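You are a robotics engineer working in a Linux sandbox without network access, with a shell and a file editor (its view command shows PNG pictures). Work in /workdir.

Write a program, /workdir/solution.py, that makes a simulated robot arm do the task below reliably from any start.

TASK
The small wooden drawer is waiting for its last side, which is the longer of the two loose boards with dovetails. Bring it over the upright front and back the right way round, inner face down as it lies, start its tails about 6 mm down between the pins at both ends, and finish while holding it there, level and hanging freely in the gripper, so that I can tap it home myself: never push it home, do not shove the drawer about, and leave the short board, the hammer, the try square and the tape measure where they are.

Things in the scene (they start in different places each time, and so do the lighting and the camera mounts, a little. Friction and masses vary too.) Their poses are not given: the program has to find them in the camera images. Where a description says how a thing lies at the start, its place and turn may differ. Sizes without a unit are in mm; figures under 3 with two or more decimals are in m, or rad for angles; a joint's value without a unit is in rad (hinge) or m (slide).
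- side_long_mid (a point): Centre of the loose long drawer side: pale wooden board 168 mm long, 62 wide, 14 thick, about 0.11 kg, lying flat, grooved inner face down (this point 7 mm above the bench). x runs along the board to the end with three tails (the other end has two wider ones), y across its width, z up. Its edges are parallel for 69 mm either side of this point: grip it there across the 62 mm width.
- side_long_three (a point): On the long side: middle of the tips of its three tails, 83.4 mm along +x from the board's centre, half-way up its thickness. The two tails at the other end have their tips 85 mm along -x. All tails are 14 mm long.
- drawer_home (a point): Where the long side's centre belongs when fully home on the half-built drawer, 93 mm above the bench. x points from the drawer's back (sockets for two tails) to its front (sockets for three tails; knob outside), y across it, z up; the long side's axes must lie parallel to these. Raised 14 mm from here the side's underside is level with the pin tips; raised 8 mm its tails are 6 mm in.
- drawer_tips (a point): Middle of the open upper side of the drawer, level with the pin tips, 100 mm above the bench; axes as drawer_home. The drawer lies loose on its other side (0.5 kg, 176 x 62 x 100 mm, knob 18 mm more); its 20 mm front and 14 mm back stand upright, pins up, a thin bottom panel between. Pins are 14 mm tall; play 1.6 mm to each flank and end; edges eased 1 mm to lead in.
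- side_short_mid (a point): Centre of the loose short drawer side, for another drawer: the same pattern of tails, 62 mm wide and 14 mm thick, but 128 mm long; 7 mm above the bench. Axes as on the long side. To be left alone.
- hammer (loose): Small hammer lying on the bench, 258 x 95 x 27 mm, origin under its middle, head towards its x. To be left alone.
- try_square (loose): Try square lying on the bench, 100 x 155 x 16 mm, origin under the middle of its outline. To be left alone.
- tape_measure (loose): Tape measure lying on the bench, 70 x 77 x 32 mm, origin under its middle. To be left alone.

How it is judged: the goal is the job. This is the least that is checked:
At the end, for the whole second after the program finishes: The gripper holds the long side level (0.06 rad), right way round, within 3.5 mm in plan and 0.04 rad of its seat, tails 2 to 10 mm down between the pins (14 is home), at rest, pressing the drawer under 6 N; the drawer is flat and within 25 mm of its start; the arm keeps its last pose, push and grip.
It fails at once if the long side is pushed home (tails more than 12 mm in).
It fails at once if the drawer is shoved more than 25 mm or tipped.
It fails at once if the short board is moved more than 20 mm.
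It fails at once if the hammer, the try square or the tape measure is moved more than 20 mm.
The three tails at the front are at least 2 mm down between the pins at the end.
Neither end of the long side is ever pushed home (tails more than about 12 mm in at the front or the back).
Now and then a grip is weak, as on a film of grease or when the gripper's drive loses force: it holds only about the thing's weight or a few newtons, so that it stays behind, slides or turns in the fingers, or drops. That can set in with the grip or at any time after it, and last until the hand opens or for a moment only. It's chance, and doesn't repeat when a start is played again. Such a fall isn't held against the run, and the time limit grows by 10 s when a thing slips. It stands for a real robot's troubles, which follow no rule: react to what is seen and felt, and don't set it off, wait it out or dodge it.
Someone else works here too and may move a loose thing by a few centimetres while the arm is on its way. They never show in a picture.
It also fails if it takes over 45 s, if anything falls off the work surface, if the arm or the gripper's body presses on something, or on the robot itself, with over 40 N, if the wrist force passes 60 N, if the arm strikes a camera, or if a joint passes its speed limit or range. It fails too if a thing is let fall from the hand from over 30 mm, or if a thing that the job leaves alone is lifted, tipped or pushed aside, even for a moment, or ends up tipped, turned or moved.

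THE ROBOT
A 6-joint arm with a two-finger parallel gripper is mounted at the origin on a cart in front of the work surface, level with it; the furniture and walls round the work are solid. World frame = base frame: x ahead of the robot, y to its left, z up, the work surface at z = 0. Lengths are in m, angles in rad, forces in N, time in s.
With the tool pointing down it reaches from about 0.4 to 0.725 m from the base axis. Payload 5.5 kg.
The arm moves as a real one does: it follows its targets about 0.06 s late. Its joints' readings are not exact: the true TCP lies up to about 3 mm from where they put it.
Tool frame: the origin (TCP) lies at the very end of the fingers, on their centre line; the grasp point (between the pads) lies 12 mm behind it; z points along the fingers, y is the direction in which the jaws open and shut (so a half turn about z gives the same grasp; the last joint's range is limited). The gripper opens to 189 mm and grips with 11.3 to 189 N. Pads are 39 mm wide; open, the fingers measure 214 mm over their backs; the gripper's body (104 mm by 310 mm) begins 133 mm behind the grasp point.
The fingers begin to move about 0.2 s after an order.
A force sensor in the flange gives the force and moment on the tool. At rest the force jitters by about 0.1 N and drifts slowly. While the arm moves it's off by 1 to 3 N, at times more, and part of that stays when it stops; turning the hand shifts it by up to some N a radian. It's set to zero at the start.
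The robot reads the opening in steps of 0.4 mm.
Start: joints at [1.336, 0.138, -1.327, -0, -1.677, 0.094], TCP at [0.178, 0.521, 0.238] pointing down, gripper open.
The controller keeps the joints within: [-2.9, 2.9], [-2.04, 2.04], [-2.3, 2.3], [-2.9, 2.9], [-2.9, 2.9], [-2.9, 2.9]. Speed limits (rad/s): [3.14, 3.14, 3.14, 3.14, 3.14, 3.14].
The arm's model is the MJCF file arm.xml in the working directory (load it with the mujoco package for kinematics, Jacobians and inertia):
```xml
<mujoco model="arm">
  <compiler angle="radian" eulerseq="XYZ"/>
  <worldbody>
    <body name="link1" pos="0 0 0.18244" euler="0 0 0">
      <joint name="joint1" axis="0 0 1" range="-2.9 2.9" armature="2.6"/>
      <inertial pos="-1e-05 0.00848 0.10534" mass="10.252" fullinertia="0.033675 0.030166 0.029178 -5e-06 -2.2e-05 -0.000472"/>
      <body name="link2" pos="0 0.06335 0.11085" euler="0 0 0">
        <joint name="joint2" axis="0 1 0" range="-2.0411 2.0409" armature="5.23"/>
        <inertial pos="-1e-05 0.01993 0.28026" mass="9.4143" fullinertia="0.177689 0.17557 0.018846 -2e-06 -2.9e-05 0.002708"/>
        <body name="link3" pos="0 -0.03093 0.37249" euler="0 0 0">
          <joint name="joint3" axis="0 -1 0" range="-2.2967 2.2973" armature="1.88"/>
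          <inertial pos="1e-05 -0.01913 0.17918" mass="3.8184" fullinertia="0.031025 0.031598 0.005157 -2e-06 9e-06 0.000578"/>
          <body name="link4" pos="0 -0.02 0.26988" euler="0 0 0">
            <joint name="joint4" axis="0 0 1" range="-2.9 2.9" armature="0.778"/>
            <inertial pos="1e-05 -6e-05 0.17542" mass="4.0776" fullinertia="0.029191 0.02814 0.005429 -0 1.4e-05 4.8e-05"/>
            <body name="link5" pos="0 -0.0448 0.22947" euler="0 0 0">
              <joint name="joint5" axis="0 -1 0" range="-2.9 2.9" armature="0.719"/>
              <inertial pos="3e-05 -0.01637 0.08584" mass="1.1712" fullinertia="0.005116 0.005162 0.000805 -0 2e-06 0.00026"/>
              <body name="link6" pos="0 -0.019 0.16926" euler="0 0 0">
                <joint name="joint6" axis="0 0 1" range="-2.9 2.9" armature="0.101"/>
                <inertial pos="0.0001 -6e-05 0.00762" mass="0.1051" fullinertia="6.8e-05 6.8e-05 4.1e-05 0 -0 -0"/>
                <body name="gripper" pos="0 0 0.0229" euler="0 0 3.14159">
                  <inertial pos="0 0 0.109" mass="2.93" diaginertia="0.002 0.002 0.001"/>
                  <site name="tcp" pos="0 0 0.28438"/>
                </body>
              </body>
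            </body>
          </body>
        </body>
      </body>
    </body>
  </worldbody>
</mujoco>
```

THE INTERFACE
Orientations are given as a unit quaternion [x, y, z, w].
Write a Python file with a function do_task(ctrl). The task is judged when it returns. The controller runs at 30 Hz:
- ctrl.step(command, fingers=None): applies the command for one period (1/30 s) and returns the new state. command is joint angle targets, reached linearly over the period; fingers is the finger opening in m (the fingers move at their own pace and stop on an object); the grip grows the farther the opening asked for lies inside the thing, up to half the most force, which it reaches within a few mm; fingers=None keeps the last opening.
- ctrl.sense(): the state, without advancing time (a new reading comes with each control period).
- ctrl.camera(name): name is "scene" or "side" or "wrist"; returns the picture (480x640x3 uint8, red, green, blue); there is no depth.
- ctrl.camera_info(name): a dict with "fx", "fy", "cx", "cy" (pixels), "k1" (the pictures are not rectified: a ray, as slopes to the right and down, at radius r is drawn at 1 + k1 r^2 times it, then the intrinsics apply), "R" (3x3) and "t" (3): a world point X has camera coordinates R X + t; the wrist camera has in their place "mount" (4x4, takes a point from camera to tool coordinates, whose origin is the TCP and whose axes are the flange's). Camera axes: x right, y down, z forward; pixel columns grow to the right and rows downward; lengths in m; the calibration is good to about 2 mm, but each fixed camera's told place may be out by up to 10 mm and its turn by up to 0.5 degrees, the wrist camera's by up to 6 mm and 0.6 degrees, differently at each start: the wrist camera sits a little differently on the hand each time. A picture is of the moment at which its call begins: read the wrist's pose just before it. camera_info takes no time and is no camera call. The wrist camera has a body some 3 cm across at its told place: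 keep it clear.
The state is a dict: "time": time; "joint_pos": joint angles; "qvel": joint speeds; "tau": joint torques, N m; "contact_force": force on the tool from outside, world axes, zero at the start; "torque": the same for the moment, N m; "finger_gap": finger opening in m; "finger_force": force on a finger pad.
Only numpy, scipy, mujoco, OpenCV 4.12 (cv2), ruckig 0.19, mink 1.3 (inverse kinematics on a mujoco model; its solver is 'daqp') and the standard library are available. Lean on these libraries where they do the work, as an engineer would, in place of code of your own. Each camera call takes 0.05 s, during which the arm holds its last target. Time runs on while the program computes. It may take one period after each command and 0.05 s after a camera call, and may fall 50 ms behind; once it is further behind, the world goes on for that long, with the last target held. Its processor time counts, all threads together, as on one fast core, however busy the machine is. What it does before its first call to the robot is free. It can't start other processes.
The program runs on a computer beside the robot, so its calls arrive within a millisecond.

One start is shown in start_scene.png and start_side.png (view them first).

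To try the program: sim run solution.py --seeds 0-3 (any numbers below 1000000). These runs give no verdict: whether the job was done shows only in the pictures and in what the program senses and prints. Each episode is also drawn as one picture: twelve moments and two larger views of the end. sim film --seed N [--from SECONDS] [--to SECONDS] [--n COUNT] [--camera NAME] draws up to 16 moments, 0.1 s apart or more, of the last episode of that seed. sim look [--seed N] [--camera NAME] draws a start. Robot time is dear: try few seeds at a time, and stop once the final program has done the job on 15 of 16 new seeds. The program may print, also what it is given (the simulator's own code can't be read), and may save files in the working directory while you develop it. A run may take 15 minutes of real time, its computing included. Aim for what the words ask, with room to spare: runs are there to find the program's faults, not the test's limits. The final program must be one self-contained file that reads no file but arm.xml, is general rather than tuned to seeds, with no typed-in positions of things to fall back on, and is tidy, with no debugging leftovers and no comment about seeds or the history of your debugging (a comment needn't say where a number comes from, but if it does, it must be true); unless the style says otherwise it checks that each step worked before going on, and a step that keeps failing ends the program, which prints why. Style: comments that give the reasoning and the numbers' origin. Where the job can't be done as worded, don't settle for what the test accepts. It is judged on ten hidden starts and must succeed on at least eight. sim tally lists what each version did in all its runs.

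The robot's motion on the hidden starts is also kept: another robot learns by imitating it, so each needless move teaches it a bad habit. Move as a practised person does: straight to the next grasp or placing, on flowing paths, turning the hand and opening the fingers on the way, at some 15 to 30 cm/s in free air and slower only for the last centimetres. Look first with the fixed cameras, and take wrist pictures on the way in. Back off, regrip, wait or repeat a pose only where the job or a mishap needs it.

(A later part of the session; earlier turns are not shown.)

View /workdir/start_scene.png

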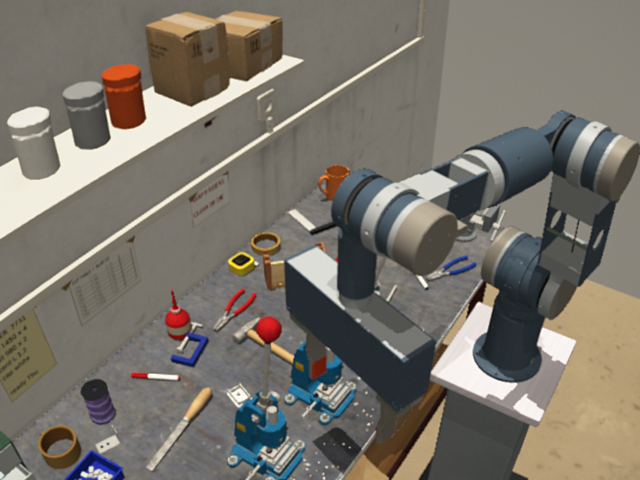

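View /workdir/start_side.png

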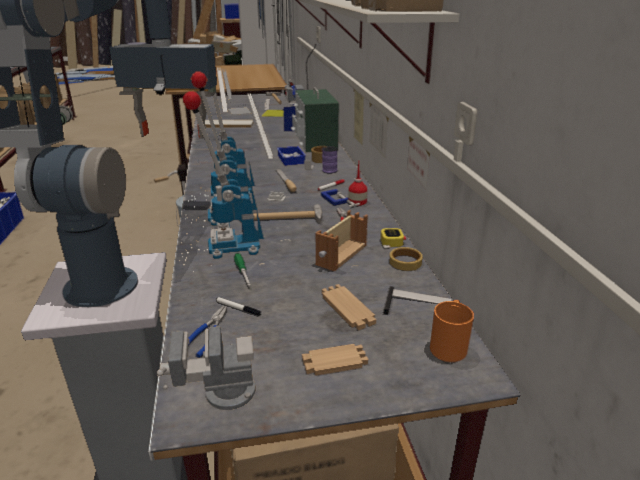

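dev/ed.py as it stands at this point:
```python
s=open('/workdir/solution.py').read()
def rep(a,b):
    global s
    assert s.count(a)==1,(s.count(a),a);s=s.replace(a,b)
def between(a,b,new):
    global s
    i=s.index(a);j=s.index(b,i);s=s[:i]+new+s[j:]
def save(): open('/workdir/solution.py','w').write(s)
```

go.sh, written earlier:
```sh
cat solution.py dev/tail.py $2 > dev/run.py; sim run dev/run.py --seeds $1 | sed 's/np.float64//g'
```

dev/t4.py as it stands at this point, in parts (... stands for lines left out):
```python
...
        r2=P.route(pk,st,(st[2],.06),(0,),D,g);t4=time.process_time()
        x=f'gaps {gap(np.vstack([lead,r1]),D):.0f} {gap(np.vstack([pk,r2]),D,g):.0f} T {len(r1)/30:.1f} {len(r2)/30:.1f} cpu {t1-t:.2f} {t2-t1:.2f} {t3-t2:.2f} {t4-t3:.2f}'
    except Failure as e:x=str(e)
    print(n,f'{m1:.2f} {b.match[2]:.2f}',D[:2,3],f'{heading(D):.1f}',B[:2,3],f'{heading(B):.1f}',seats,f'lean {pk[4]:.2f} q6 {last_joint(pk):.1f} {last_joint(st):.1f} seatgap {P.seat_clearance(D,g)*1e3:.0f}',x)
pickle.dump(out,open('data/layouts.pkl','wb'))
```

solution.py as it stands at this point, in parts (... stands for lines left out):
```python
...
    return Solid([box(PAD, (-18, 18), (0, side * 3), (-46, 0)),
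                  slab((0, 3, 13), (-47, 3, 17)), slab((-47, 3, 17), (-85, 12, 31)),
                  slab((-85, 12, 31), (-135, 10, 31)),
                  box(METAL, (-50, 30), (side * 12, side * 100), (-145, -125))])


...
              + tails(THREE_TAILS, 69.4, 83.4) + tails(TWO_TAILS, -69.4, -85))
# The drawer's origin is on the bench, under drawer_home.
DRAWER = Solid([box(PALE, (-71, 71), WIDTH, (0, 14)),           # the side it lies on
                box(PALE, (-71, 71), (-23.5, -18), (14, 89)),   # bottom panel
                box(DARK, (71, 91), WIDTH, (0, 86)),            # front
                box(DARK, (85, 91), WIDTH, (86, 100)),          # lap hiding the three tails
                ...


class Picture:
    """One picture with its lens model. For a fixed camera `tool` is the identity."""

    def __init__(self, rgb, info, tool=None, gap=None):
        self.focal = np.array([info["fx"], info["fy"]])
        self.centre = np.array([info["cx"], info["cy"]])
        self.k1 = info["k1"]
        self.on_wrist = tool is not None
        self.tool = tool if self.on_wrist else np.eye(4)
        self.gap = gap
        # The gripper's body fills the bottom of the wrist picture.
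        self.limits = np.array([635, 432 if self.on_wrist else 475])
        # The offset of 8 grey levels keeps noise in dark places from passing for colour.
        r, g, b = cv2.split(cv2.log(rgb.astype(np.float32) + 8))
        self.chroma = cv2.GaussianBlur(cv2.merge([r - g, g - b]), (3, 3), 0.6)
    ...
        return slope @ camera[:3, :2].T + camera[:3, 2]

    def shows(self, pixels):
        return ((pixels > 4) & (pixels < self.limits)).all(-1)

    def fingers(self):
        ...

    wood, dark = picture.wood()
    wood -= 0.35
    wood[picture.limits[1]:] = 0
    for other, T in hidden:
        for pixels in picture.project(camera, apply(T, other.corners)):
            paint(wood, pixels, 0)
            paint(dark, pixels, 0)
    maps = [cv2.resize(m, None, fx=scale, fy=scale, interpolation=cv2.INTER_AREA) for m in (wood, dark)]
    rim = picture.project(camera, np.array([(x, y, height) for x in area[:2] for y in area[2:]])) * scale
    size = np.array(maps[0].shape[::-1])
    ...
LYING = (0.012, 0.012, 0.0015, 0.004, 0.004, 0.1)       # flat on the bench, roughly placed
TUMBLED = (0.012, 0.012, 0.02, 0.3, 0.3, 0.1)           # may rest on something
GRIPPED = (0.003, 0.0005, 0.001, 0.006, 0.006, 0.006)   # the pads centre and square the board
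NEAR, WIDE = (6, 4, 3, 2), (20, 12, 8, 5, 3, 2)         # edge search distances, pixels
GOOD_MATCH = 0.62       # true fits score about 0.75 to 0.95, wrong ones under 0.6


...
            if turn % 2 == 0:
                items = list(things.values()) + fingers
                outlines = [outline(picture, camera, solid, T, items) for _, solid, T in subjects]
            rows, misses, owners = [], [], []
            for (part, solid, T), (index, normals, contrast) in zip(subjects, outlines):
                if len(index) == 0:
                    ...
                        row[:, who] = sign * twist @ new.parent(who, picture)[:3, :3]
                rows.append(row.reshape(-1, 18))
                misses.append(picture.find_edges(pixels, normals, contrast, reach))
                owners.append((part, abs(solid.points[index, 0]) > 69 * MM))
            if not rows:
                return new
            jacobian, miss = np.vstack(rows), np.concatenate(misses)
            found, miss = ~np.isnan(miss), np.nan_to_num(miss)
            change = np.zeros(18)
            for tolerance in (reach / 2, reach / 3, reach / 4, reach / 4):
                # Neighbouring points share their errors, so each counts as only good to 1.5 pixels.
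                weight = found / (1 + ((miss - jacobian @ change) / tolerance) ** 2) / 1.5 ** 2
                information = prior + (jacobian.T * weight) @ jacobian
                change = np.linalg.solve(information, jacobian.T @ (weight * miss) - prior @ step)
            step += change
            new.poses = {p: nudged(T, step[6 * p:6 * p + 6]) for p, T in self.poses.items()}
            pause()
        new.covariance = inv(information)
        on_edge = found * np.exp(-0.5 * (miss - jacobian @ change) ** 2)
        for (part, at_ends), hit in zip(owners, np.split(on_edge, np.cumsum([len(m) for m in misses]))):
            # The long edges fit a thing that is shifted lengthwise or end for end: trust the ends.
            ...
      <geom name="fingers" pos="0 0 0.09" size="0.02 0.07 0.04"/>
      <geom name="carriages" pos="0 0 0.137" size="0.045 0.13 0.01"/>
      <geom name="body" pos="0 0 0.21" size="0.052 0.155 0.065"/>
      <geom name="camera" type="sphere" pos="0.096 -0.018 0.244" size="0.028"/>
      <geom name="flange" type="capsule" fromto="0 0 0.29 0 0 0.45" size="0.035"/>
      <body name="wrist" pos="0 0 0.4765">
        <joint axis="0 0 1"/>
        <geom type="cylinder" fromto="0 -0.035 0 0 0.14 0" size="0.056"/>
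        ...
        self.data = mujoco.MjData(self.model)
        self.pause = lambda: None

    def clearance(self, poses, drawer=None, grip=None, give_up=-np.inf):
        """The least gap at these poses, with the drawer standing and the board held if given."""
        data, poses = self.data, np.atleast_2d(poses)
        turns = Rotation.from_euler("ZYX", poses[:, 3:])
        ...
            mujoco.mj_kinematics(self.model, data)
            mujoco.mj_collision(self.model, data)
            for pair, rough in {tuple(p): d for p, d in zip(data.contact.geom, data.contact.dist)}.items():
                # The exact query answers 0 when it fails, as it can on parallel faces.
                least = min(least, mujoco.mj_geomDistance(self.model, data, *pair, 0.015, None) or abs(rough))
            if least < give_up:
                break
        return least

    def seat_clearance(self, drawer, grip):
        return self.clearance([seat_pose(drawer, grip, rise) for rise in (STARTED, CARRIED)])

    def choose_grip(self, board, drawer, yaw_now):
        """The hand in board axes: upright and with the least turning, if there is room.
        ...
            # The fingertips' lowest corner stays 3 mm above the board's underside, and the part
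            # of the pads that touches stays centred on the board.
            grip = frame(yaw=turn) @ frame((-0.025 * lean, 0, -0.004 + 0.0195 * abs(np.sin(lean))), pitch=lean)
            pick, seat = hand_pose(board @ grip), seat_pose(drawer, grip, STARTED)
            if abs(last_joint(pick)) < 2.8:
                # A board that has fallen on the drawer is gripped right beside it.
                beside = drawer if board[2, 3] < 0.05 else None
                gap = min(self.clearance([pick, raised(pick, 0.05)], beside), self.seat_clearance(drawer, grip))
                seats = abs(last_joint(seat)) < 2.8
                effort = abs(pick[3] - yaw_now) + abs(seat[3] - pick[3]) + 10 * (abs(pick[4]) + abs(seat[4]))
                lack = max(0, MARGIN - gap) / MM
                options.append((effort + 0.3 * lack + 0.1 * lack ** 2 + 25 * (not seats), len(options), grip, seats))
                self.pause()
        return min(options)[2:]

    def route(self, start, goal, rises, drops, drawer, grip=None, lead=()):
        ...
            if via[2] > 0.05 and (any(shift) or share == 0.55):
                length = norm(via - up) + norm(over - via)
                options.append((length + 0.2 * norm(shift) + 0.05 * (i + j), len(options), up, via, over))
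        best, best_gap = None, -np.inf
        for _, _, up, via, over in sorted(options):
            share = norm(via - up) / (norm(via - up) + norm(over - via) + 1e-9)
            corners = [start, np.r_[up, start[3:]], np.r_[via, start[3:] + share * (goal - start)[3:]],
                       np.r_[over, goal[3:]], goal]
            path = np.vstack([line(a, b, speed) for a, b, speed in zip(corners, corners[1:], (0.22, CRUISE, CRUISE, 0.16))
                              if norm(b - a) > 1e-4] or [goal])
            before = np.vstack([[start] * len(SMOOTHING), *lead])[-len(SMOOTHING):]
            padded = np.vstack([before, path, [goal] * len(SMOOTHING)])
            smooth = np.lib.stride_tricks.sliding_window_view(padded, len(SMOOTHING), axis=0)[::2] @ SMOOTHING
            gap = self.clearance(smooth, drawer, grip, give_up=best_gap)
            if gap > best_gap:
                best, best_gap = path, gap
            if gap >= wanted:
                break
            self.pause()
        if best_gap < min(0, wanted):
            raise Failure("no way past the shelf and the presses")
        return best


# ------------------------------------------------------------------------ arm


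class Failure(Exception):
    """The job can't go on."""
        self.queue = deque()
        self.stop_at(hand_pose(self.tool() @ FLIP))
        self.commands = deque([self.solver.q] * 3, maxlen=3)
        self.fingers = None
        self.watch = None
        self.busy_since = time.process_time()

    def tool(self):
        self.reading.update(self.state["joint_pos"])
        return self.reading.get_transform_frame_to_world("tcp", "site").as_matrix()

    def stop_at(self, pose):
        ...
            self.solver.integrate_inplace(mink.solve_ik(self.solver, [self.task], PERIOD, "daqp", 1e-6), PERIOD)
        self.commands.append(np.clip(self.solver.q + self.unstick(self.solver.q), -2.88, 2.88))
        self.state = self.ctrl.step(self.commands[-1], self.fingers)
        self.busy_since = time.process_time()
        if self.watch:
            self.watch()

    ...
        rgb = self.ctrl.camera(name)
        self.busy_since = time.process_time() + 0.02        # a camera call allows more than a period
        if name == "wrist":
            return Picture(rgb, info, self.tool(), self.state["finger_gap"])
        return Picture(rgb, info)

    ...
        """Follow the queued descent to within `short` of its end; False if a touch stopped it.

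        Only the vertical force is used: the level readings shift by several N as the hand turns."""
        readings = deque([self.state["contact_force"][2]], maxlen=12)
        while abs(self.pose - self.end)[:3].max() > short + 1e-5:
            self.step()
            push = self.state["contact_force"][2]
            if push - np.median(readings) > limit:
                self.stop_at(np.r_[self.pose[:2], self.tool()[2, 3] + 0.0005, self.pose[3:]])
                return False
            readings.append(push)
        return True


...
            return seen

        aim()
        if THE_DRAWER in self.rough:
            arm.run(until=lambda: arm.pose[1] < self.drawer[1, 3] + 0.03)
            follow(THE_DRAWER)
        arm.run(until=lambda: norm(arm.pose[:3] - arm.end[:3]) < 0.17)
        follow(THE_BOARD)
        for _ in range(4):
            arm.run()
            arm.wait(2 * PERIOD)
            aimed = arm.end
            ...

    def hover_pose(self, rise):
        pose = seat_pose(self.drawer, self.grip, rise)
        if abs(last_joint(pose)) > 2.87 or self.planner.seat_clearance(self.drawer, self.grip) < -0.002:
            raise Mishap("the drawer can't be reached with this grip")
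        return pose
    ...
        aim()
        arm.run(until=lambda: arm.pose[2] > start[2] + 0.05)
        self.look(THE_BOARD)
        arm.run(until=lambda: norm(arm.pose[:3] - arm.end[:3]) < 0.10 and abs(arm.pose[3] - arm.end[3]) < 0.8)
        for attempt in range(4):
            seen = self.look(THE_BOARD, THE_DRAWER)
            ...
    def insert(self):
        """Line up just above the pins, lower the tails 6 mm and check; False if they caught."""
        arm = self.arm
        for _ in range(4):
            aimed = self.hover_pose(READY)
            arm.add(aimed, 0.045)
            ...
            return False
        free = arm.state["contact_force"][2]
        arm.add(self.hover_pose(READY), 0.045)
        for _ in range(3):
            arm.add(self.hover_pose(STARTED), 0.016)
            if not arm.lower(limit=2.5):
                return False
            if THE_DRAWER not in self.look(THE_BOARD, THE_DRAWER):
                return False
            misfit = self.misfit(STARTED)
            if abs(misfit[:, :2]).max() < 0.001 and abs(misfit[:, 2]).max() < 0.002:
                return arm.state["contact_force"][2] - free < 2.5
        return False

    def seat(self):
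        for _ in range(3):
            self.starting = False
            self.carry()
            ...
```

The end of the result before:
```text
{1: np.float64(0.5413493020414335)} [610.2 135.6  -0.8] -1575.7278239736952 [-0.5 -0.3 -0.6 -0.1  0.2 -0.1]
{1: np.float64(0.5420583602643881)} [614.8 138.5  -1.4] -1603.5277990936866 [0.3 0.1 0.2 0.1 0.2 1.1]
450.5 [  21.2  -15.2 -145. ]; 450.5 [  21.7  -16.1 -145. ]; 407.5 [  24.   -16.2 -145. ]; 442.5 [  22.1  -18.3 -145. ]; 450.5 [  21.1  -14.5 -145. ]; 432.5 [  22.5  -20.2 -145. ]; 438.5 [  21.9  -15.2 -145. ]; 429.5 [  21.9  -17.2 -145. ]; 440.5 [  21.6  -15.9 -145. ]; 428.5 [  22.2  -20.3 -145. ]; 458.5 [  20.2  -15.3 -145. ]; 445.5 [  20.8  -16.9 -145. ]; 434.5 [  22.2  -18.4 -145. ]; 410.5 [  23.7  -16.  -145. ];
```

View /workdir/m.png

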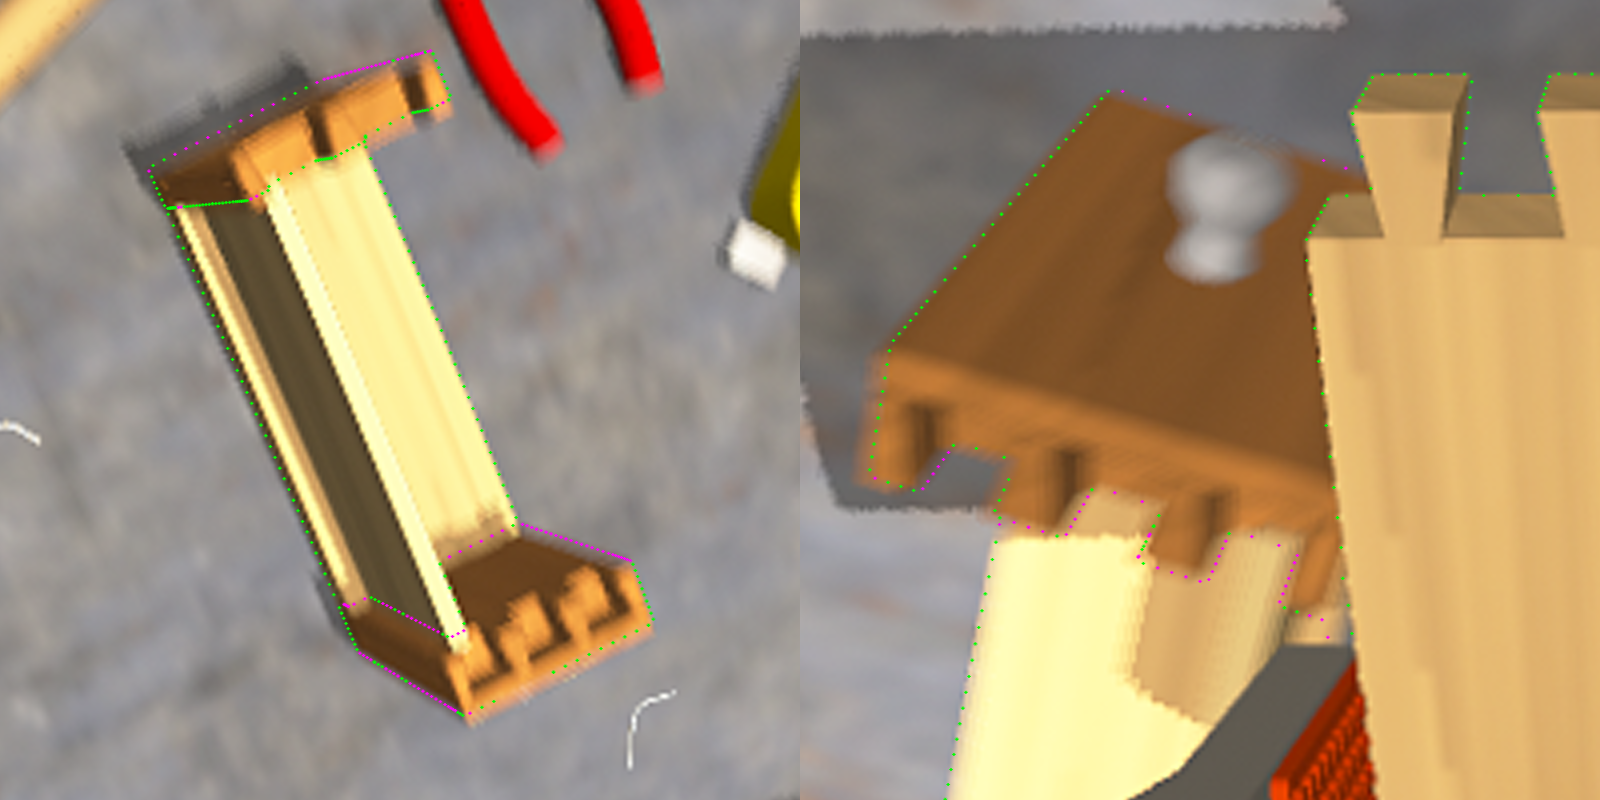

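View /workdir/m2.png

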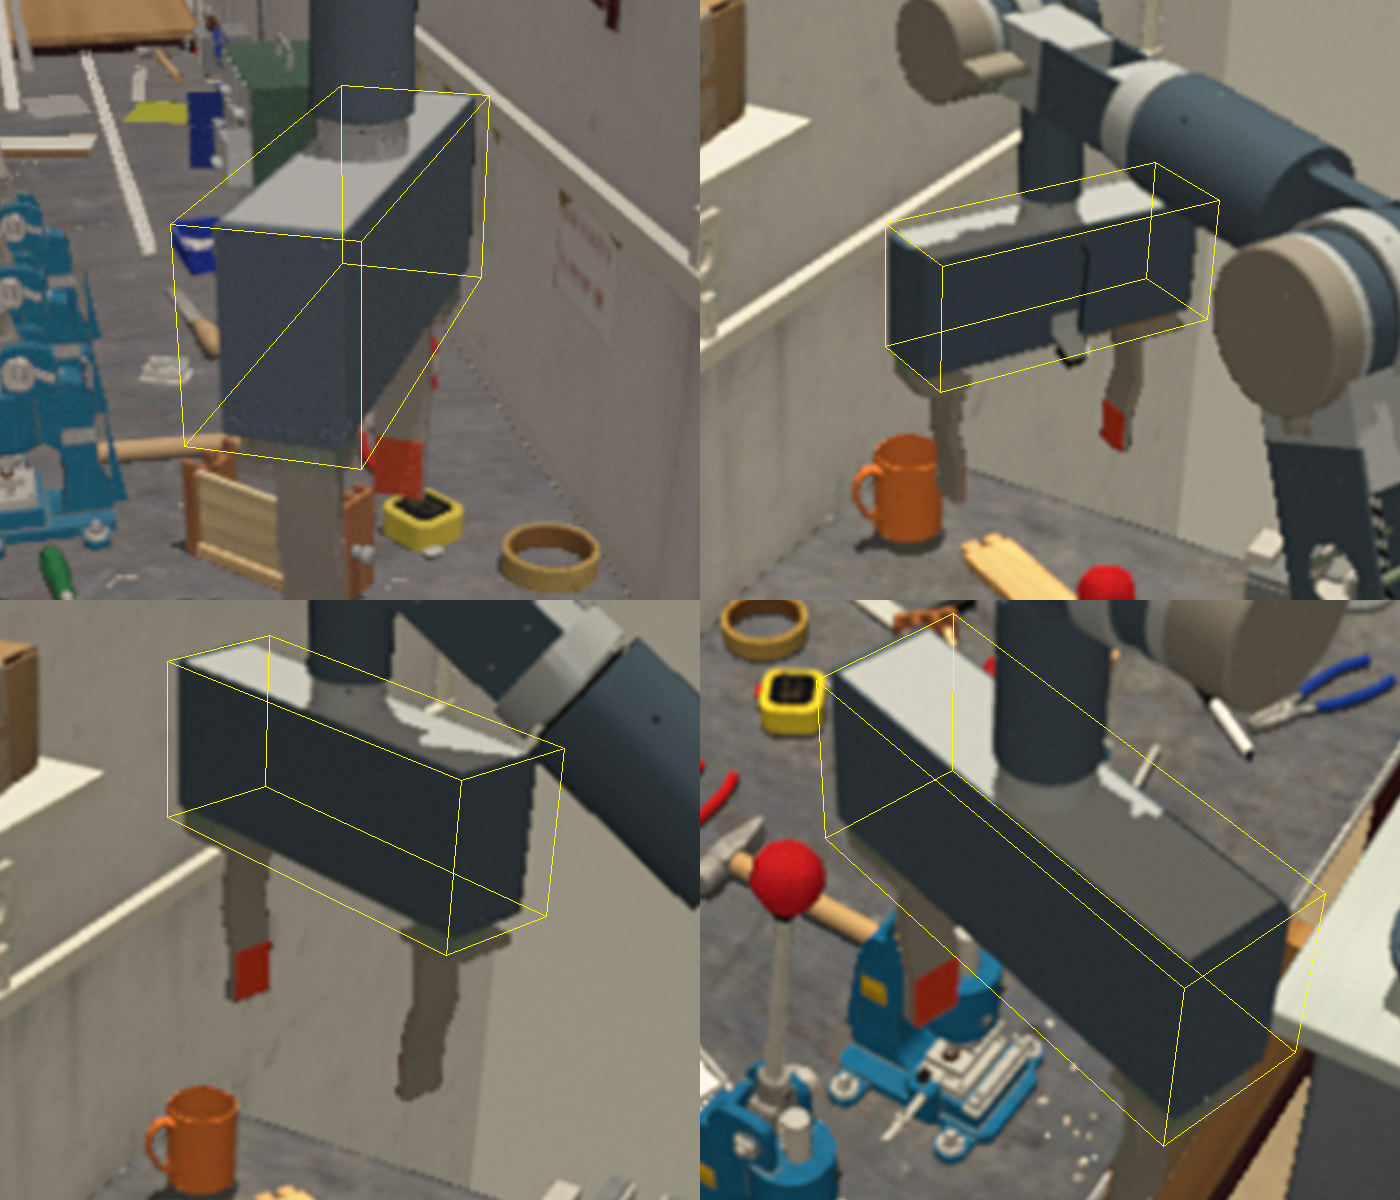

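```bash
cd /workdir/dev; python - <<'E'
from ed import *
rep('''                  box(METAL, (-50, 30), (side * 12, side * 100), (-145, -125))])''','''                  box(METAL, (-50, 28), (side * 12, side * 100), (-165, -125)),
                  box(METAL, (-40, 39), (-200, 200), (-270, -165))])        # the gripper's body''')
rep("box(PALE, (-71, 71), (-23.5, -18), (14, 89)),   # bottom panel","box(PALE, (-72, 72), (-23.5, -18), (14, 89)),   # bottom panel")
rep('''    """One picture with its lens model. For a fixed camera `tool` is the identity."""

    def __init__(self, rgb, info, tool=None, gap=None):''','''    """One picture with its lens model. For a fixed camera `tool` is the identity.

    `smear` is the tool's motion, in world axes, during the exposure."""

    def __init__(self, rgb, info, tool=None, gap=None, smear=np.eye(4)):''')
rep('''        self.gap = gap
        # The gripper's body fills the bottom of the wrist picture.
        self.limits = np.array([635, 432 if self.on_wrist else 475])
''','''        self.gap, self.smear = gap, smear
''')
rep("(pixels < self.limits)","(pixels < (635, 475))")
rep("    wood[picture.limits[1]:] = 0\n","")
rep('''        for pixels in picture.project(camera, apply(T, other.corners)):
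            paint(wood, pixels, 0)
            paint(dark, pixels, 0)
''','''        for pixels in picture.project(camera, apply(T, other.corners)):
            paint(wood, pixels, 0)
            paint(dark, pixels, 0)
''')
rep("rows, misses, owners = [], [], []","rows, misses, blurs, owners = [], [], [], []")
rep('''                owners.append((part,''','''                riding = part is None or (part == THE_BOARD and self.held)
                blurs.append((pull * (apply(picture.smear, points) - points)).sum(1) * (not riding))
                owners.append((part,''')
rep("jacobian, miss = np.vstack(rows), np.concatenate(misses)","jacobian, miss, blur = np.vstack(rows), np.concatenate(misses), np.concatenate(blurs)")
rep('''                # Neighbouring points share their errors, so each counts as only good to 1.5 pixels.
                weight = found / (1 + ((miss - jacobian @ change) / tolerance) ** 2) / 1.5 ** 2
''','''                # Neighbouring points share their errors, so each counts as only good to 1.5
                # pixels, and as worse where motion has blurred its edge.
                weight = found / (1 + ((miss - jacobian @ change) / tolerance) ** 2) / (1.5 ** 2 + 2 * blur ** 2)
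''')
rep("on_edge = found * np.exp(-0.5 * (miss - jacobian @ change) ** 2)","on_edge = found * np.exp(-0.5 * (miss - jacobian @ change) ** 2 / (1 + (blur / 3) ** 2))")
rep("NEAR, WIDE = (6, 4, 3, 2), (20, 12, 8, 5, 3, 2) ","NEAR, WIDE = (7, 5, 3, 3), (20, 12, 8, 5, 3, 3) ")
rep("GOOD_MATCH = 0.62       # true fits score about 0.75 to 0.95, wrong ones under 0.6","GOOD_MATCH = 0.6        # true fits mostly score 0.8 to 0.95, one end for end about 0.4 to 0.6")
rep('''    def tool(self):
        self.reading.update(self.state["joint_pos"])
''','''    def tool(self, ahead=0.0):
        self.reading.update(self.state["joint_pos"] + ahead * self.state["qvel"])
''')
rep('''            return Picture(rgb, info, self.tool(), self.state["finger_gap"])''','''            tool = self.tool()      # the worst blur seen suits an exposure of about 12 ms
            return Picture(rgb, info, tool, self.state["finger_gap"], self.tool(0.012) @ inv(tool))''')
rep('''pos="0.096 -0.018 0.244" size="0.028"/>
''','''pos="0.096 -0.018 0.244" size="0.028"/>
      <geom name="mounting" type="sphere" pos="-0.065 0 0.18" size="0.025"/>
''')
# wall-only veto
rep('''    def clearance(self, poses, drawer=None, grip=None, give_up=-np.inf):
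        """The least gap at these poses, with the drawer standing and the board held if given."""''','''    def clearance(self, poses, drawer=None, grip=None, give_up=-np.inf, only=None):
        """The least gap at these poses, with the drawer standing and the board held if given.

        `only` names the obstacles that count."""''')
rep('''                # The exact query answers 0 when it fails, as it can on parallel faces.
                least = min(least, mujoco.mj_geomDistance(self.model, data, *pair, 0.015, None) or abs(rough))
''','''                if only is None or any(self.model.geom(g).name in only for g in pair):
                    # The exact query answers 0 when it fails, as it can on parallel faces.
                    least = min(least, mujoco.mj_geomDistance(self.model, data, *pair, 0.015, None) or abs(rough))
''')
rep('''    def seat_clearance(self, drawer, grip):
        return self.clearance([seat_pose(drawer, grip, rise) for rise in (STARTED, CARRIED)])
''','''    def blocked(self, poses):
        """Whether the arm would meet the shelf or the wall, where the force sensor can't warn.

        The other shapes are drawn generously, and the drawer may stand right against them."""
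        return self.clearance(poses, only=("wall", "shelf", "bracket")) < -0.002
''')
rep('''            pick, seat = hand_pose(board @ grip), seat_pose(drawer, grip, STARTED)
            if abs(last_joint(pick)) < 2.8:
''','''            pick, seat = hand_pose(board @ grip), seat_pose(drawer, grip, STARTED)
            over_seat = [seat, raised(seat, CARRIED - STARTED)]
            if abs(last_joint(pick)) < 2.8 and not self.blocked([pick, *over_seat]):
''')
rep("self.seat_clearance(drawer, grip))","self.clearance(over_seat))")
rep('''        return min(options)[2:]''','''        if not options:
            raise Failure("with no grip does the arm clear the shelf")
        return min(options)[2:]''')
rep("self.planner.seat_clearance(self.drawer, self.grip) < -0.002:","self.planner.blocked(pose):")
between("        best, best_gap = None, -np.inf\n","\n\n# ------------------------------------------------------------------------ arm",'''        best, best_gap = None, -np.inf
        before = np.vstack([[start] * len(SMOOTHING), *lead])[-len(SMOOTHING):]
        for _, _, up, via, over in sorted(options):
            if over[2] == goal[2]:      # a level arrival ends its turn early too, for sharp pictures
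                over = over + (via - over) * min(0.6, 0.05 / (norm(via - over) + 1e-9))
            share = norm(via - up) / (norm(via - up) + norm(over - via) + 1e-9)
            corners = [start, np.r_[up, start[3:]], np.r_[via, start[3:] + share * (goal - start)[3:]],
                       np.r_[over, goal[3:]], goal]
            legs = zip(corners, corners[1:], (0.22, CRUISE, CRUISE, 0.16))
            path = np.vstack([line(a, b, speed) for a, b, speed in legs if norm(b - a) > 1e-4] or [goal])
            padded = np.vstack([before, path, [goal] * len(SMOOTHING)])
            smooth = np.lib.stride_tricks.sliding_window_view(padded, len(SMOOTHING), axis=0)[::2] @ SMOOTHING
            gap = self.clearance(smooth, drawer, grip, give_up=best_gap)
            if gap > best_gap and (gap >= 0 or not self.blocked(smooth)):
                best, best_gap = path, gap
            if best_gap >= wanted:
                break
            self.pause()
        if best is None:
            raise Failure("there is no way past the shelf")
        return best
''')
rep('''        self.fingers = None
''','''        self.pushes = deque([0.0], maxlen=12)       # the latest vertical forces
        self.fingers = None
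''')
rep('''        self.busy_since = time.process_time()
        if self.watch:''','''        self.busy_since = time.process_time()
        self.pushes.append(self.state["contact_force"][2])
        if self.watch:''')
between("        readings = deque([self.state","                self.stop_at(np.r_",'''        while abs(self.pose - self.end)[:3].max() > short + 1e-5:
            self.step()
            # The hand's own jolts last one reading and stay under some 4 N; a touch keeps growing.
            earlier, now = np.array(self.pushes)[-2:] - np.median(self.pushes)
            if now > limit + 4 or (now > limit and earlier > limit / 2):
''')
rep("            readings.append(push)\n","")
rep("        if THE_DRAWER in self.rough:\n            arm.run(until=lambda: arm.pose[1]","        if arm.pose[1] > 0.3:       # on the way from the start the camera passes over the drawer\n            arm.run(until=lambda: arm.pose[1]")
rep("norm(arm.pose[:3] - arm.end[:3]) < 0.10 and abs(arm.pose[3] - arm.end[3]) < 0.8)","norm(arm.pose[:3] - arm.end[:3]) < 0.085 and abs(arm.pose[3] - arm.end[3]) < 0.3)")
between("        for _ in range(4):\n            aimed = self.hover_pose(READY)","        for _ in range(3):\n            arm.add(self.hover_pose(STARTED)",'''        for short in (0.007, 0, 0):
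            aimed = self.hover_pose(READY)
            arm.add(aimed, 0.045)
            if not arm.lower(limit=5.0, short=short) or THE_DRAWER not in self.look(THE_BOARD, THE_DRAWER):
                return False
            # A small last correction is over before the tails are down at the pins.
            if abs(end_gaps(hand_frame(aimed), hand_frame(self.hover_pose(READY)))[:, :2]).max() < 0.002:
                break
        else:
            return False
        free = np.median(arm.pushes)
        arm.add(self.hover_pose(READY), 0.045)
''')
rep("arm.lower(limit=2.5)","arm.lower(limit=2.0)")
rep('''arm.state["contact_force"][2] - free < 2.5''','''np.mean(list(arm.pushes)[-3:]) - free < 2.5''')
save()
E
cd ..; sed -i 's/P.seat_clearance(D,g)/P.clearance([st,seat_pose(D,g,STARTED)])/' dev/t4.py; python dev/t4.py | cut -c1-150 | awk '{ if ($2<0.7 || $3<0.8 || $0 !~ /gaps 1. 1./) print}'; for s in 137 114 0 2; do sh go.sh $s > o$s.txt & done; wait; cat o137.txt o114.txt o0.txt o2.txt
```

```text
13 0.80 0.55 [0.62 0.1 ] 2.4 [ 0.41 -0.3 ] 0.7 True lean 0.10 q6 -1.1 -2.1 seatgap 13 gaps 15 3 T 3.0 2.3 cpu 0.60 0.01 0.01 0.01
14 0.85 0.95 [ 0.56 -0.11] -1.5 [ 0.61 -0.27] -2.5 True lean -0.42 q6 -1.2 -2.0 seatgap 15 gaps 7 4 T 3.0 1.4 cpu 0.60 0.02 0.01 0.00
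16 0.92 0.92 [0.61 0.12] -1.6 [ 0.57 -0.32] 0.2 True lean -0.42 q6 -0.8 2.1 seatgap 6 gaps 15 6 T 3.1 2.2 cpu 0.73 0.01 0.01 0.01
24 0.68 0.96 [0.49 0.1 ] -0.8 [ 0.64 -0.13] -3.1 True lean 0.00 q6 -0.1 -2.0 seatgap 15 gaps 13 5 T 2.6 1.9 cpu 0.74 0.01 0.23 0.07
26 0.61 0.95 [0.57 0.02] 1.4 [ 0.47 -0.36] 1.1 True lean 0.00 q6 -1.7 -1.3 seatgap 15 gaps 13 15 T 3.2 2.0 cpu 0.74 0.01 0.01 0.01
33 0.96 0.99 [ 0.56 -0.02] -1.6 [ 0.44 -0.32] 1.2 True lean 0.00 q6 -1.7 1.6 seatgap 15 gaps 15 6 T 3.0 2.5 cpu 0.71 0.01 0.01 0.01
37 0.66 0.92 [0.46 0.13] -1.1 [ 0.62 -0.2 ] 2.3 True lean 0.00 q6 -2.5 1.5 seatgap 5 gaps 15 -3 T 2.7 2.6 cpu 0.76 0.02 0.15 0.10
41 0.90 0.79 [0.57 0.13] 0.9 [ 0.43 -0.33] 2.5 True lean 0.10 q6 0.0 2.5 seatgap 15 gaps 10 3 T 3.0 2.1 cpu 0.64 0.01 0.01 0.14
seed 137: stopped at 36.75 s: the arm or the gripper's body pressed on something with over 40 N (gripper body/arm wrist3 on punch_near_c3) (36.75 s)
  peaks (forces smoothed over 0.04 s; joint_speed as a share of its limit): {'wrist_N': 49.56, 'joint_speed': 0.77}; upsets: ['side_long was moved 26 mm at 3.9 s']
  printed:
     2.87 (1,)->[1] m=[0.95] tcp[411.3 181.3 390.6] D[  455.2   145.3    -0.6 -1117.8     0.9     1.2] Fz -0.7 ff 0
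     4.25 (2,)->[2] m=[0.98] tcp[547.8 -70.1 153.2] B[ 639.4 -193.6    6.7 2274.4    1.1    1.2] Fz -2.2 ff 0
     4.80 (2,)->[2] m=[0.98] tcp[ 607.7 -159.8   71. ] B[ 639.7 -193.6    7.1 2273.5    0.2    1.9] Fz 0.6 ff 0
     5.92 (2,)->[2] m=[0.94] tcp[ 639.7 -193.7    3.2] G[ 0.  -0.  -4.3 -0.2  3.2 -0.8] Fz 1.3 ff 97
     6.67 (2,)->[2] m=[0.95] tcp[ 636.5 -189.2   49.3] G[ 0.  -0.  -4.4  0.   4.9 -1.5] Fz -2.7 ff 94
     8.52 (2, 1)->[2] m=[0.96] tcp[499.7  67.9 110.9] D[  455.7   144.5    -0.5 -1117.6     0.2     1.4] G[ 0.1 -0.  -4.3  0.3  5.5 -2.4] mis[ 82.6  34.8  15.2  93.3 -22.5  14.3] Fz -2.3 ff 94
     8.93 (2, 1)->[2] m=[0.82] tcp[469.4 121.  119.4] D[  455.8   144.5    -0.5 -1117.6     0.1     1.4] G[ 0.1  0.  -4.3  0.2  5.9 -3. ] mis[26.9  2.4 23.3 26.9  1.7 23. ] Fz -0.8 ff 95
    11.90 (2, 1)->[2] m=[0.73] tcp[493.9 161.2 141.4] D[ 479.3  169.2   -0.8 1803.6    0.3   -0.3] G[ 0.2 -0.  -4.2 -0.   5.9 -3. ] mis[-11.6 -15.8  45.4 -11.4  -8.9  45.4] Fz -1.7 ff 94
    14.60 (2, 1)->[2, 1] m=[0.85] tcp[482.  167.  124.9] D[  456.7   171.3    -0.4 -1071.9     0.8     0.8] G[ 0.1  0.  -4.1  0.1  6.9 -3.5] mis[15.5 24.7 28.6 15.8 15.8 28. ] Fz -1.9 ff 94
    14.8 s: the drawer is not to be seen under the board
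    18.72 (2,)->[2] m=[0.94] tcp[ 639.1 -193.6    3.4] B[ 639.7 -193.7    7.4 2274.4   -1.6    2.5] Fz 0.5 ff 0
    19.50 (2,)->[2] m=[0.94] tcp[ 643.6 -194.6   68.2] B[ 639.6 -193.7    7.5 2274.3   -1.5    3.1] Fz 4.2 ff 0
    20.62 (2,)->[2] m=[0.96] tcp[ 641.2 -195.8    5.6] G[ -2.3  -0.   -1.7   0.  101.5  -1.1] Fz 0.4 ff 96
    21.33 (2,)->[2] m=[0.96] tcp[ 636.8 -186.    52.2] G[ -2.3  -0.   -1.6   0.1 102.4  -2.1] Fz 1.2 ff 94
    23.12 (2, 1)->[2] m=[0.94] tcp[499.8  93.4 114.5] D[  456.5   171.3    -0.3 -1071.7     1.1     0.8] G[ -2.3   0.   -1.6  -0.  102.8  -2.7] mis[ 85.6  30.6  16.1  96.5 -27.5  15.1] Fz -1.0 ff 94
    23.53 (2, 1)->[2] m=[0.6] tcp[469.3 151.2 123.7] D[  456.6   171.3    -0.3 -1071.7     1.1     0.8] G[ -2.3   0.   -1.6   0.2 102.5  -2.3] mis[25.9  2.3 24.8 25.9  1.  24.5] Fz -0.8 ff 94
    26.27 (2, 1)->None m=[0.6] tcp[471.5 189.3 144.7] D[ 475.4  195.4   -0.8 1976.8   -0.    -0.8] G[ -2.3   0.   -1.6   0.2 102.5  -2.3] mis[-2.   0.2 46.1 -1.6 11.1 46.1] Fz -0.5 ff 94
    26.3 s: the board is not where it was gripped
    29.82 (2,)->[2] m=[0.96] tcp[ 641.  -195.4    5.9] B[ 639.7 -193.5    7.2 2274.8   -2.4    3.9] Fz 0.4 ff 0
    30.57 (2,)->[2] m=[0.89] tcp[ 640.  -194.6   67.8] B[ 639.7 -193.2    7.6 2274.9   -2.     4.2] Fz 4.7 ff 0
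    31.68 (2,)->[2] m=[0.95] tcp[ 634.9 -187.4    9.4] G[   7.1    0.     1.4   -0.3 -297.5    0.3] Fz 0.2 ff 95
    32.37 (2,)->[2] m=[0.95] tcp[ 633.7 -187.9   49.4] G[   7.1    0.     1.3   -0.3 -295.9    0.6] Fz -2.1 ff 95
    34.05 (2, 1)->[2, 1] m=[0.93] tcp[483.1 108.7 131.8] D[ 459.3  198.2   -0.6 -969.2    0.3    0.8] G[   7.2   -0.     1.3   -0.5 -295.1    0.4] mis[-64.6 -19.1  30.2 253.3 -45.   30.1] Fz -0.7 ff 95
    data/r_97026.pkl end 36.7 stalls [] pics 26
seed 137 drawn, picture: /workdir/pics/film_14_137.png
1 run
seed 114: ran (11.12 s)
  peaks (forces smoothed over 0.04 s; joint_speed as a share of its limit): {'wrist_N': 8.75, 'joint_speed': 0.4}
  printed:
     3.87 (1,)->[1] m=[0.96] tcp[516.1 -48.6 257.4] D[  557.1   -98.1    -0.2 -1486.3     2.3     3.8] Fz -0.5 ff 0
     4.35 (2,)->[2] m=[0.93] tcp[ 558.9 -139.6  190.2] B[  603.4  -255.4     7.7 -2512.6     0.1    -1.4] Fz -1.8 ff 0
     5.07 (2,)->[2] m=[0.97] tcp[ 613.1 -246.8   93.3] B[  604.   -256.2     8.  -2511.5    -0.2    -2.3] Fz 0.2 ff 0
     6.18 (2,)->[2] m=[0.95] tcp[ 612.5 -250.1   12. ] G[ -10.6    0.1    4.1 3140.4 -419.8   -0.9] Fz 1.6 ff 96
     6.73 (2,)->[2] m=[0.95] tcp[ 611.6 -249.9   51.9] G[ -10.6    0.     4.1 3140.6 -419.6   -1.6] Fz -2.5 ff 95
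     7.55 (2, 1)->[2, 1] m=[0.97] tcp[ 584.4 -171.5  133.2] D[  557.5   -98.3    -0.1 -1486.1     3.1     4.5] G[ -10.6    0.1    4.  3141.  -418.5   -2.6] mis[80.4 -8.9 28.6 89.4 44.1 28.2] Fz -1.1 ff 94
     7.93 (2, 1)->[2, 1] m=[0.95] tcp[ 564.9 -112.5  131.8] D[  557.7   -98.3    -0.2 -1486.4     3.6     5. ] G[ -10.6    0.1    4.1 3141.5 -417.8   -3. ] mis[24.9  5.5 26.9 24.9  7.4 26.9] Fz -4.1 ff 94
     8.48 (2, 1)->[2, 1] m=[0.95] tcp[556.7 -88.1 124.8] D[  557.9   -98.6    -0.3 -1486.3     4.      5.1] G[  -10.5     0.      4.2 -3141.3  -417.5    -3.5] mis[-0.5  0.3 19.9 -0.5  0.3 19.9] Fz -0.6 ff 94
     9.77 (2, 1)->[2, 1] m=[0.94] tcp[556.5 -88.7 104.9] D[  558.    -98.7    -0.5 -1486.2     3.8     5.2] G[  -10.5     0.      4.2 -3141.   -417.     -4.1] mis[ 0.  -0.2  0.1  0.  -0.1  0.1] Fz -0.7 ff 95
    Holding the side with its tails 5.9 mm in at the front and 5.9 mm at the back.
    data/r_04778.pkl end 9.8 stalls [] pics 11
seed 114 drawn, picture: /workdir/pics/film_13_114.png
1 run
seed 0: ran (12.38 s)
  peaks (forces smoothed over 0.04 s; joint_speed as a share of its limit): {'wrist_N': 8.62, 'joint_speed': 0.38}
  printed:
     3.43 (1,)->[1] m=[0.95] tcp[412.6  10.3 351.3] D[ 567.   -31.    -2.2 2683.9   -1.9   -0.2] Fz 0.3 ff 0
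     4.88 (2,)->[2] m=[0.97] tcp[ 485.5 -330.1  173.6] B[ 516.2 -447.8    7.1 1378.7    0.3   -0. ] Fz 0.9 ff 0
     5.60 (2,)->[2] m=[0.96] tcp[ 516.3 -449.5   86.4] B[ 517.  -448.3    8.2 1379.6   -0.4    1.8] Fz 3.8 ff 0
     6.72 (2,)->[2] m=[0.95] tcp[ 517.  -448.3    4.3] G[ 0.2 -0.  -3.9 -0.4  1.5 -2.4] Fz 1.7 ff 97
     7.27 (2,)->[2] m=[0.91] tcp[ 516.  -447.5   43.5] G[ 0.2 -0.  -3.9 -0.5  2.6 -3.8] Fz -2.7 ff 95
     8.85 (2, 1)->[2, 1] m=[0.87] tcp[ 558.4 -123.5  123.8] D[ 569.9  -31.6   -1.3 2683.2    0.9    0.8] G[ 0.   0.  -3.9 -0.9  3.9 -4.4] mis[-31.4  75.6  27.9 -29.6  99.5  27.8] Fz -2.2 ff 94
     9.20 (2, 1)->[2, 1] m=[0.96] tcp[565.4 -56.8 122.4] D[ 569.5  -31.6   -1.1 2683.8    0.1    0. ] G[ 0.1  0.  -3.9 -1.5  3.8 -5.2] mis[-7.5 24.4 26.5 -7.5 24.5 26.2] Fz -1.1 ff 94
     9.75 (2, 1)->[2, 1] m=[0.93] tcp[570.4 -31.1 115.8] D[ 569.7  -32.3   -1.1 2682.9    1.2    1.3] G[ 0.2  0.  -3.8 -1.4  3.1 -5.3] mis[-0.4 -1.2 19.6 -0.4 -1.3 19.8] Fz -1.0 ff 94
    11.03 (2, 1)->[2, 1] m=[0.91] tcp[569.5 -32.   96.1] D[ 569.8  -32.4   -1.  2682.8    2.3    2.6] G[ 0.2  0.  -3.7 -1.6  2.8 -5.3] mis[ 0.  -0.  -0.1  0.  -0.1 -0.2] Fz -0.8 ff 94
    Holding the side with its tails 6.1 mm in at the front and 6.2 mm at the back.
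    data/r_85554.pkl end 11.0 stalls [] pics 11
seed 0 drawn, picture: /workdir/pics/film_12_0.png
1 run
seed 2: ran (12.27 s)
  peaks (forces smoothed over 0.04 s; joint_speed as a share of its limit): {'wrist_N': 8.78, 'joint_speed': 0.38}; upsets: ['side_long was moved 19 mm at 4.7 s']
  printed:
     3.40 (1,)->[1] m=[0.9] tcp[459.3  42.7 341.2] D[ 560.4   -4.5    0.4 2958.6    2.4    0.5] Fz 0.7 ff 0
     4.58 (2,)->[2] m=[0.95] tcp[ 565.9 -208.   180.6] B[ 608.7 -326.1    8.2 2101.4   -1.4   -0.6] Fz 0.2 ff 0
     5.30 (2,)->[2] m=[0.95] tcp[ 612.8 -322.7   87.2] B[ 625.4 -334.9    8.2 2102.1   -0.7   -0.5] Fz 2.6 ff 0
     5.75 (2,)->[2] m=[0.94] tcp[ 609.2 -326.7   43.3] B[ 625.4 -334.9    8.  2102.6   -2.5   -1.6] Fz -1.7 ff 0
     6.87 (2,)->[2] m=[0.93] tcp[ 625.4 -334.9    4. ] G[  -0.2    0.1   -3.6 3140.9   -1.2   -1.5] Fz 0.3 ff 96
     7.42 (2,)->[2] m=[0.94] tcp[ 624.4 -334.4   44.4] G[  -0.2    0.1   -3.5 3140.8   -2.7   -2.7] Fz -3.0 ff 95
     8.73 (2, 1)->[2, 1] m=[0.94] tcp[550.8 -96.  126.9] D[ 560.9   -2.5    0.3 2961.5    3.1    0.6] G[  -0.1    0.1   -3.5 3140.7   -2.6   -3.8] mis[ -7.8  83.8  28.8  -6.5 103.8  29.2] Fz -3.7 ff 94
     9.08 (2, 1)->[2, 1] m=[0.91] tcp[556.2 -30.8 124.1] D[ 561.2   -3.4    0.  2962.2    3.3   -0.2] G[   0.     0.1   -3.4 3141.    -3.    -4.3] mis[-0.5 27.2 26.7 -0.5 28.3 26.3] Fz -2.1 ff 94
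     9.63 (2, 1)->[2, 1] m=[0.94] tcp[560.9  -3.1 116.8] D[ 561.1   -4.5   -0.  2961.5    3.5   -0.4] G[  -0.     0.1   -3.3 3141.1   -2.7   -4.7] mis[ 0.1 -1.5 19.1  0.1 -1.6 19.1] Fz -1.7 ff 95
    10.92 (2, 1)->[2, 1] m=[0.94] tcp[560.8  -4.7  97.7] D[ 561.1   -4.6   -0.2 2960.7    3.3    0.3] G[  -0.1    0.1   -3.2 3141.    -2.2   -4.9] mis[-0.   0.2  0.1 -0.   0.1  0.2] Fz -1.2 ff 94
    Holding the side with its tails 5.9 mm in at the front and 5.8 mm at the back.
    data/r_66192.pkl end 10.9 stalls [] pics 12
seed 2 drawn, picture: /workdir/pics/film_11_2.png
1 run
```

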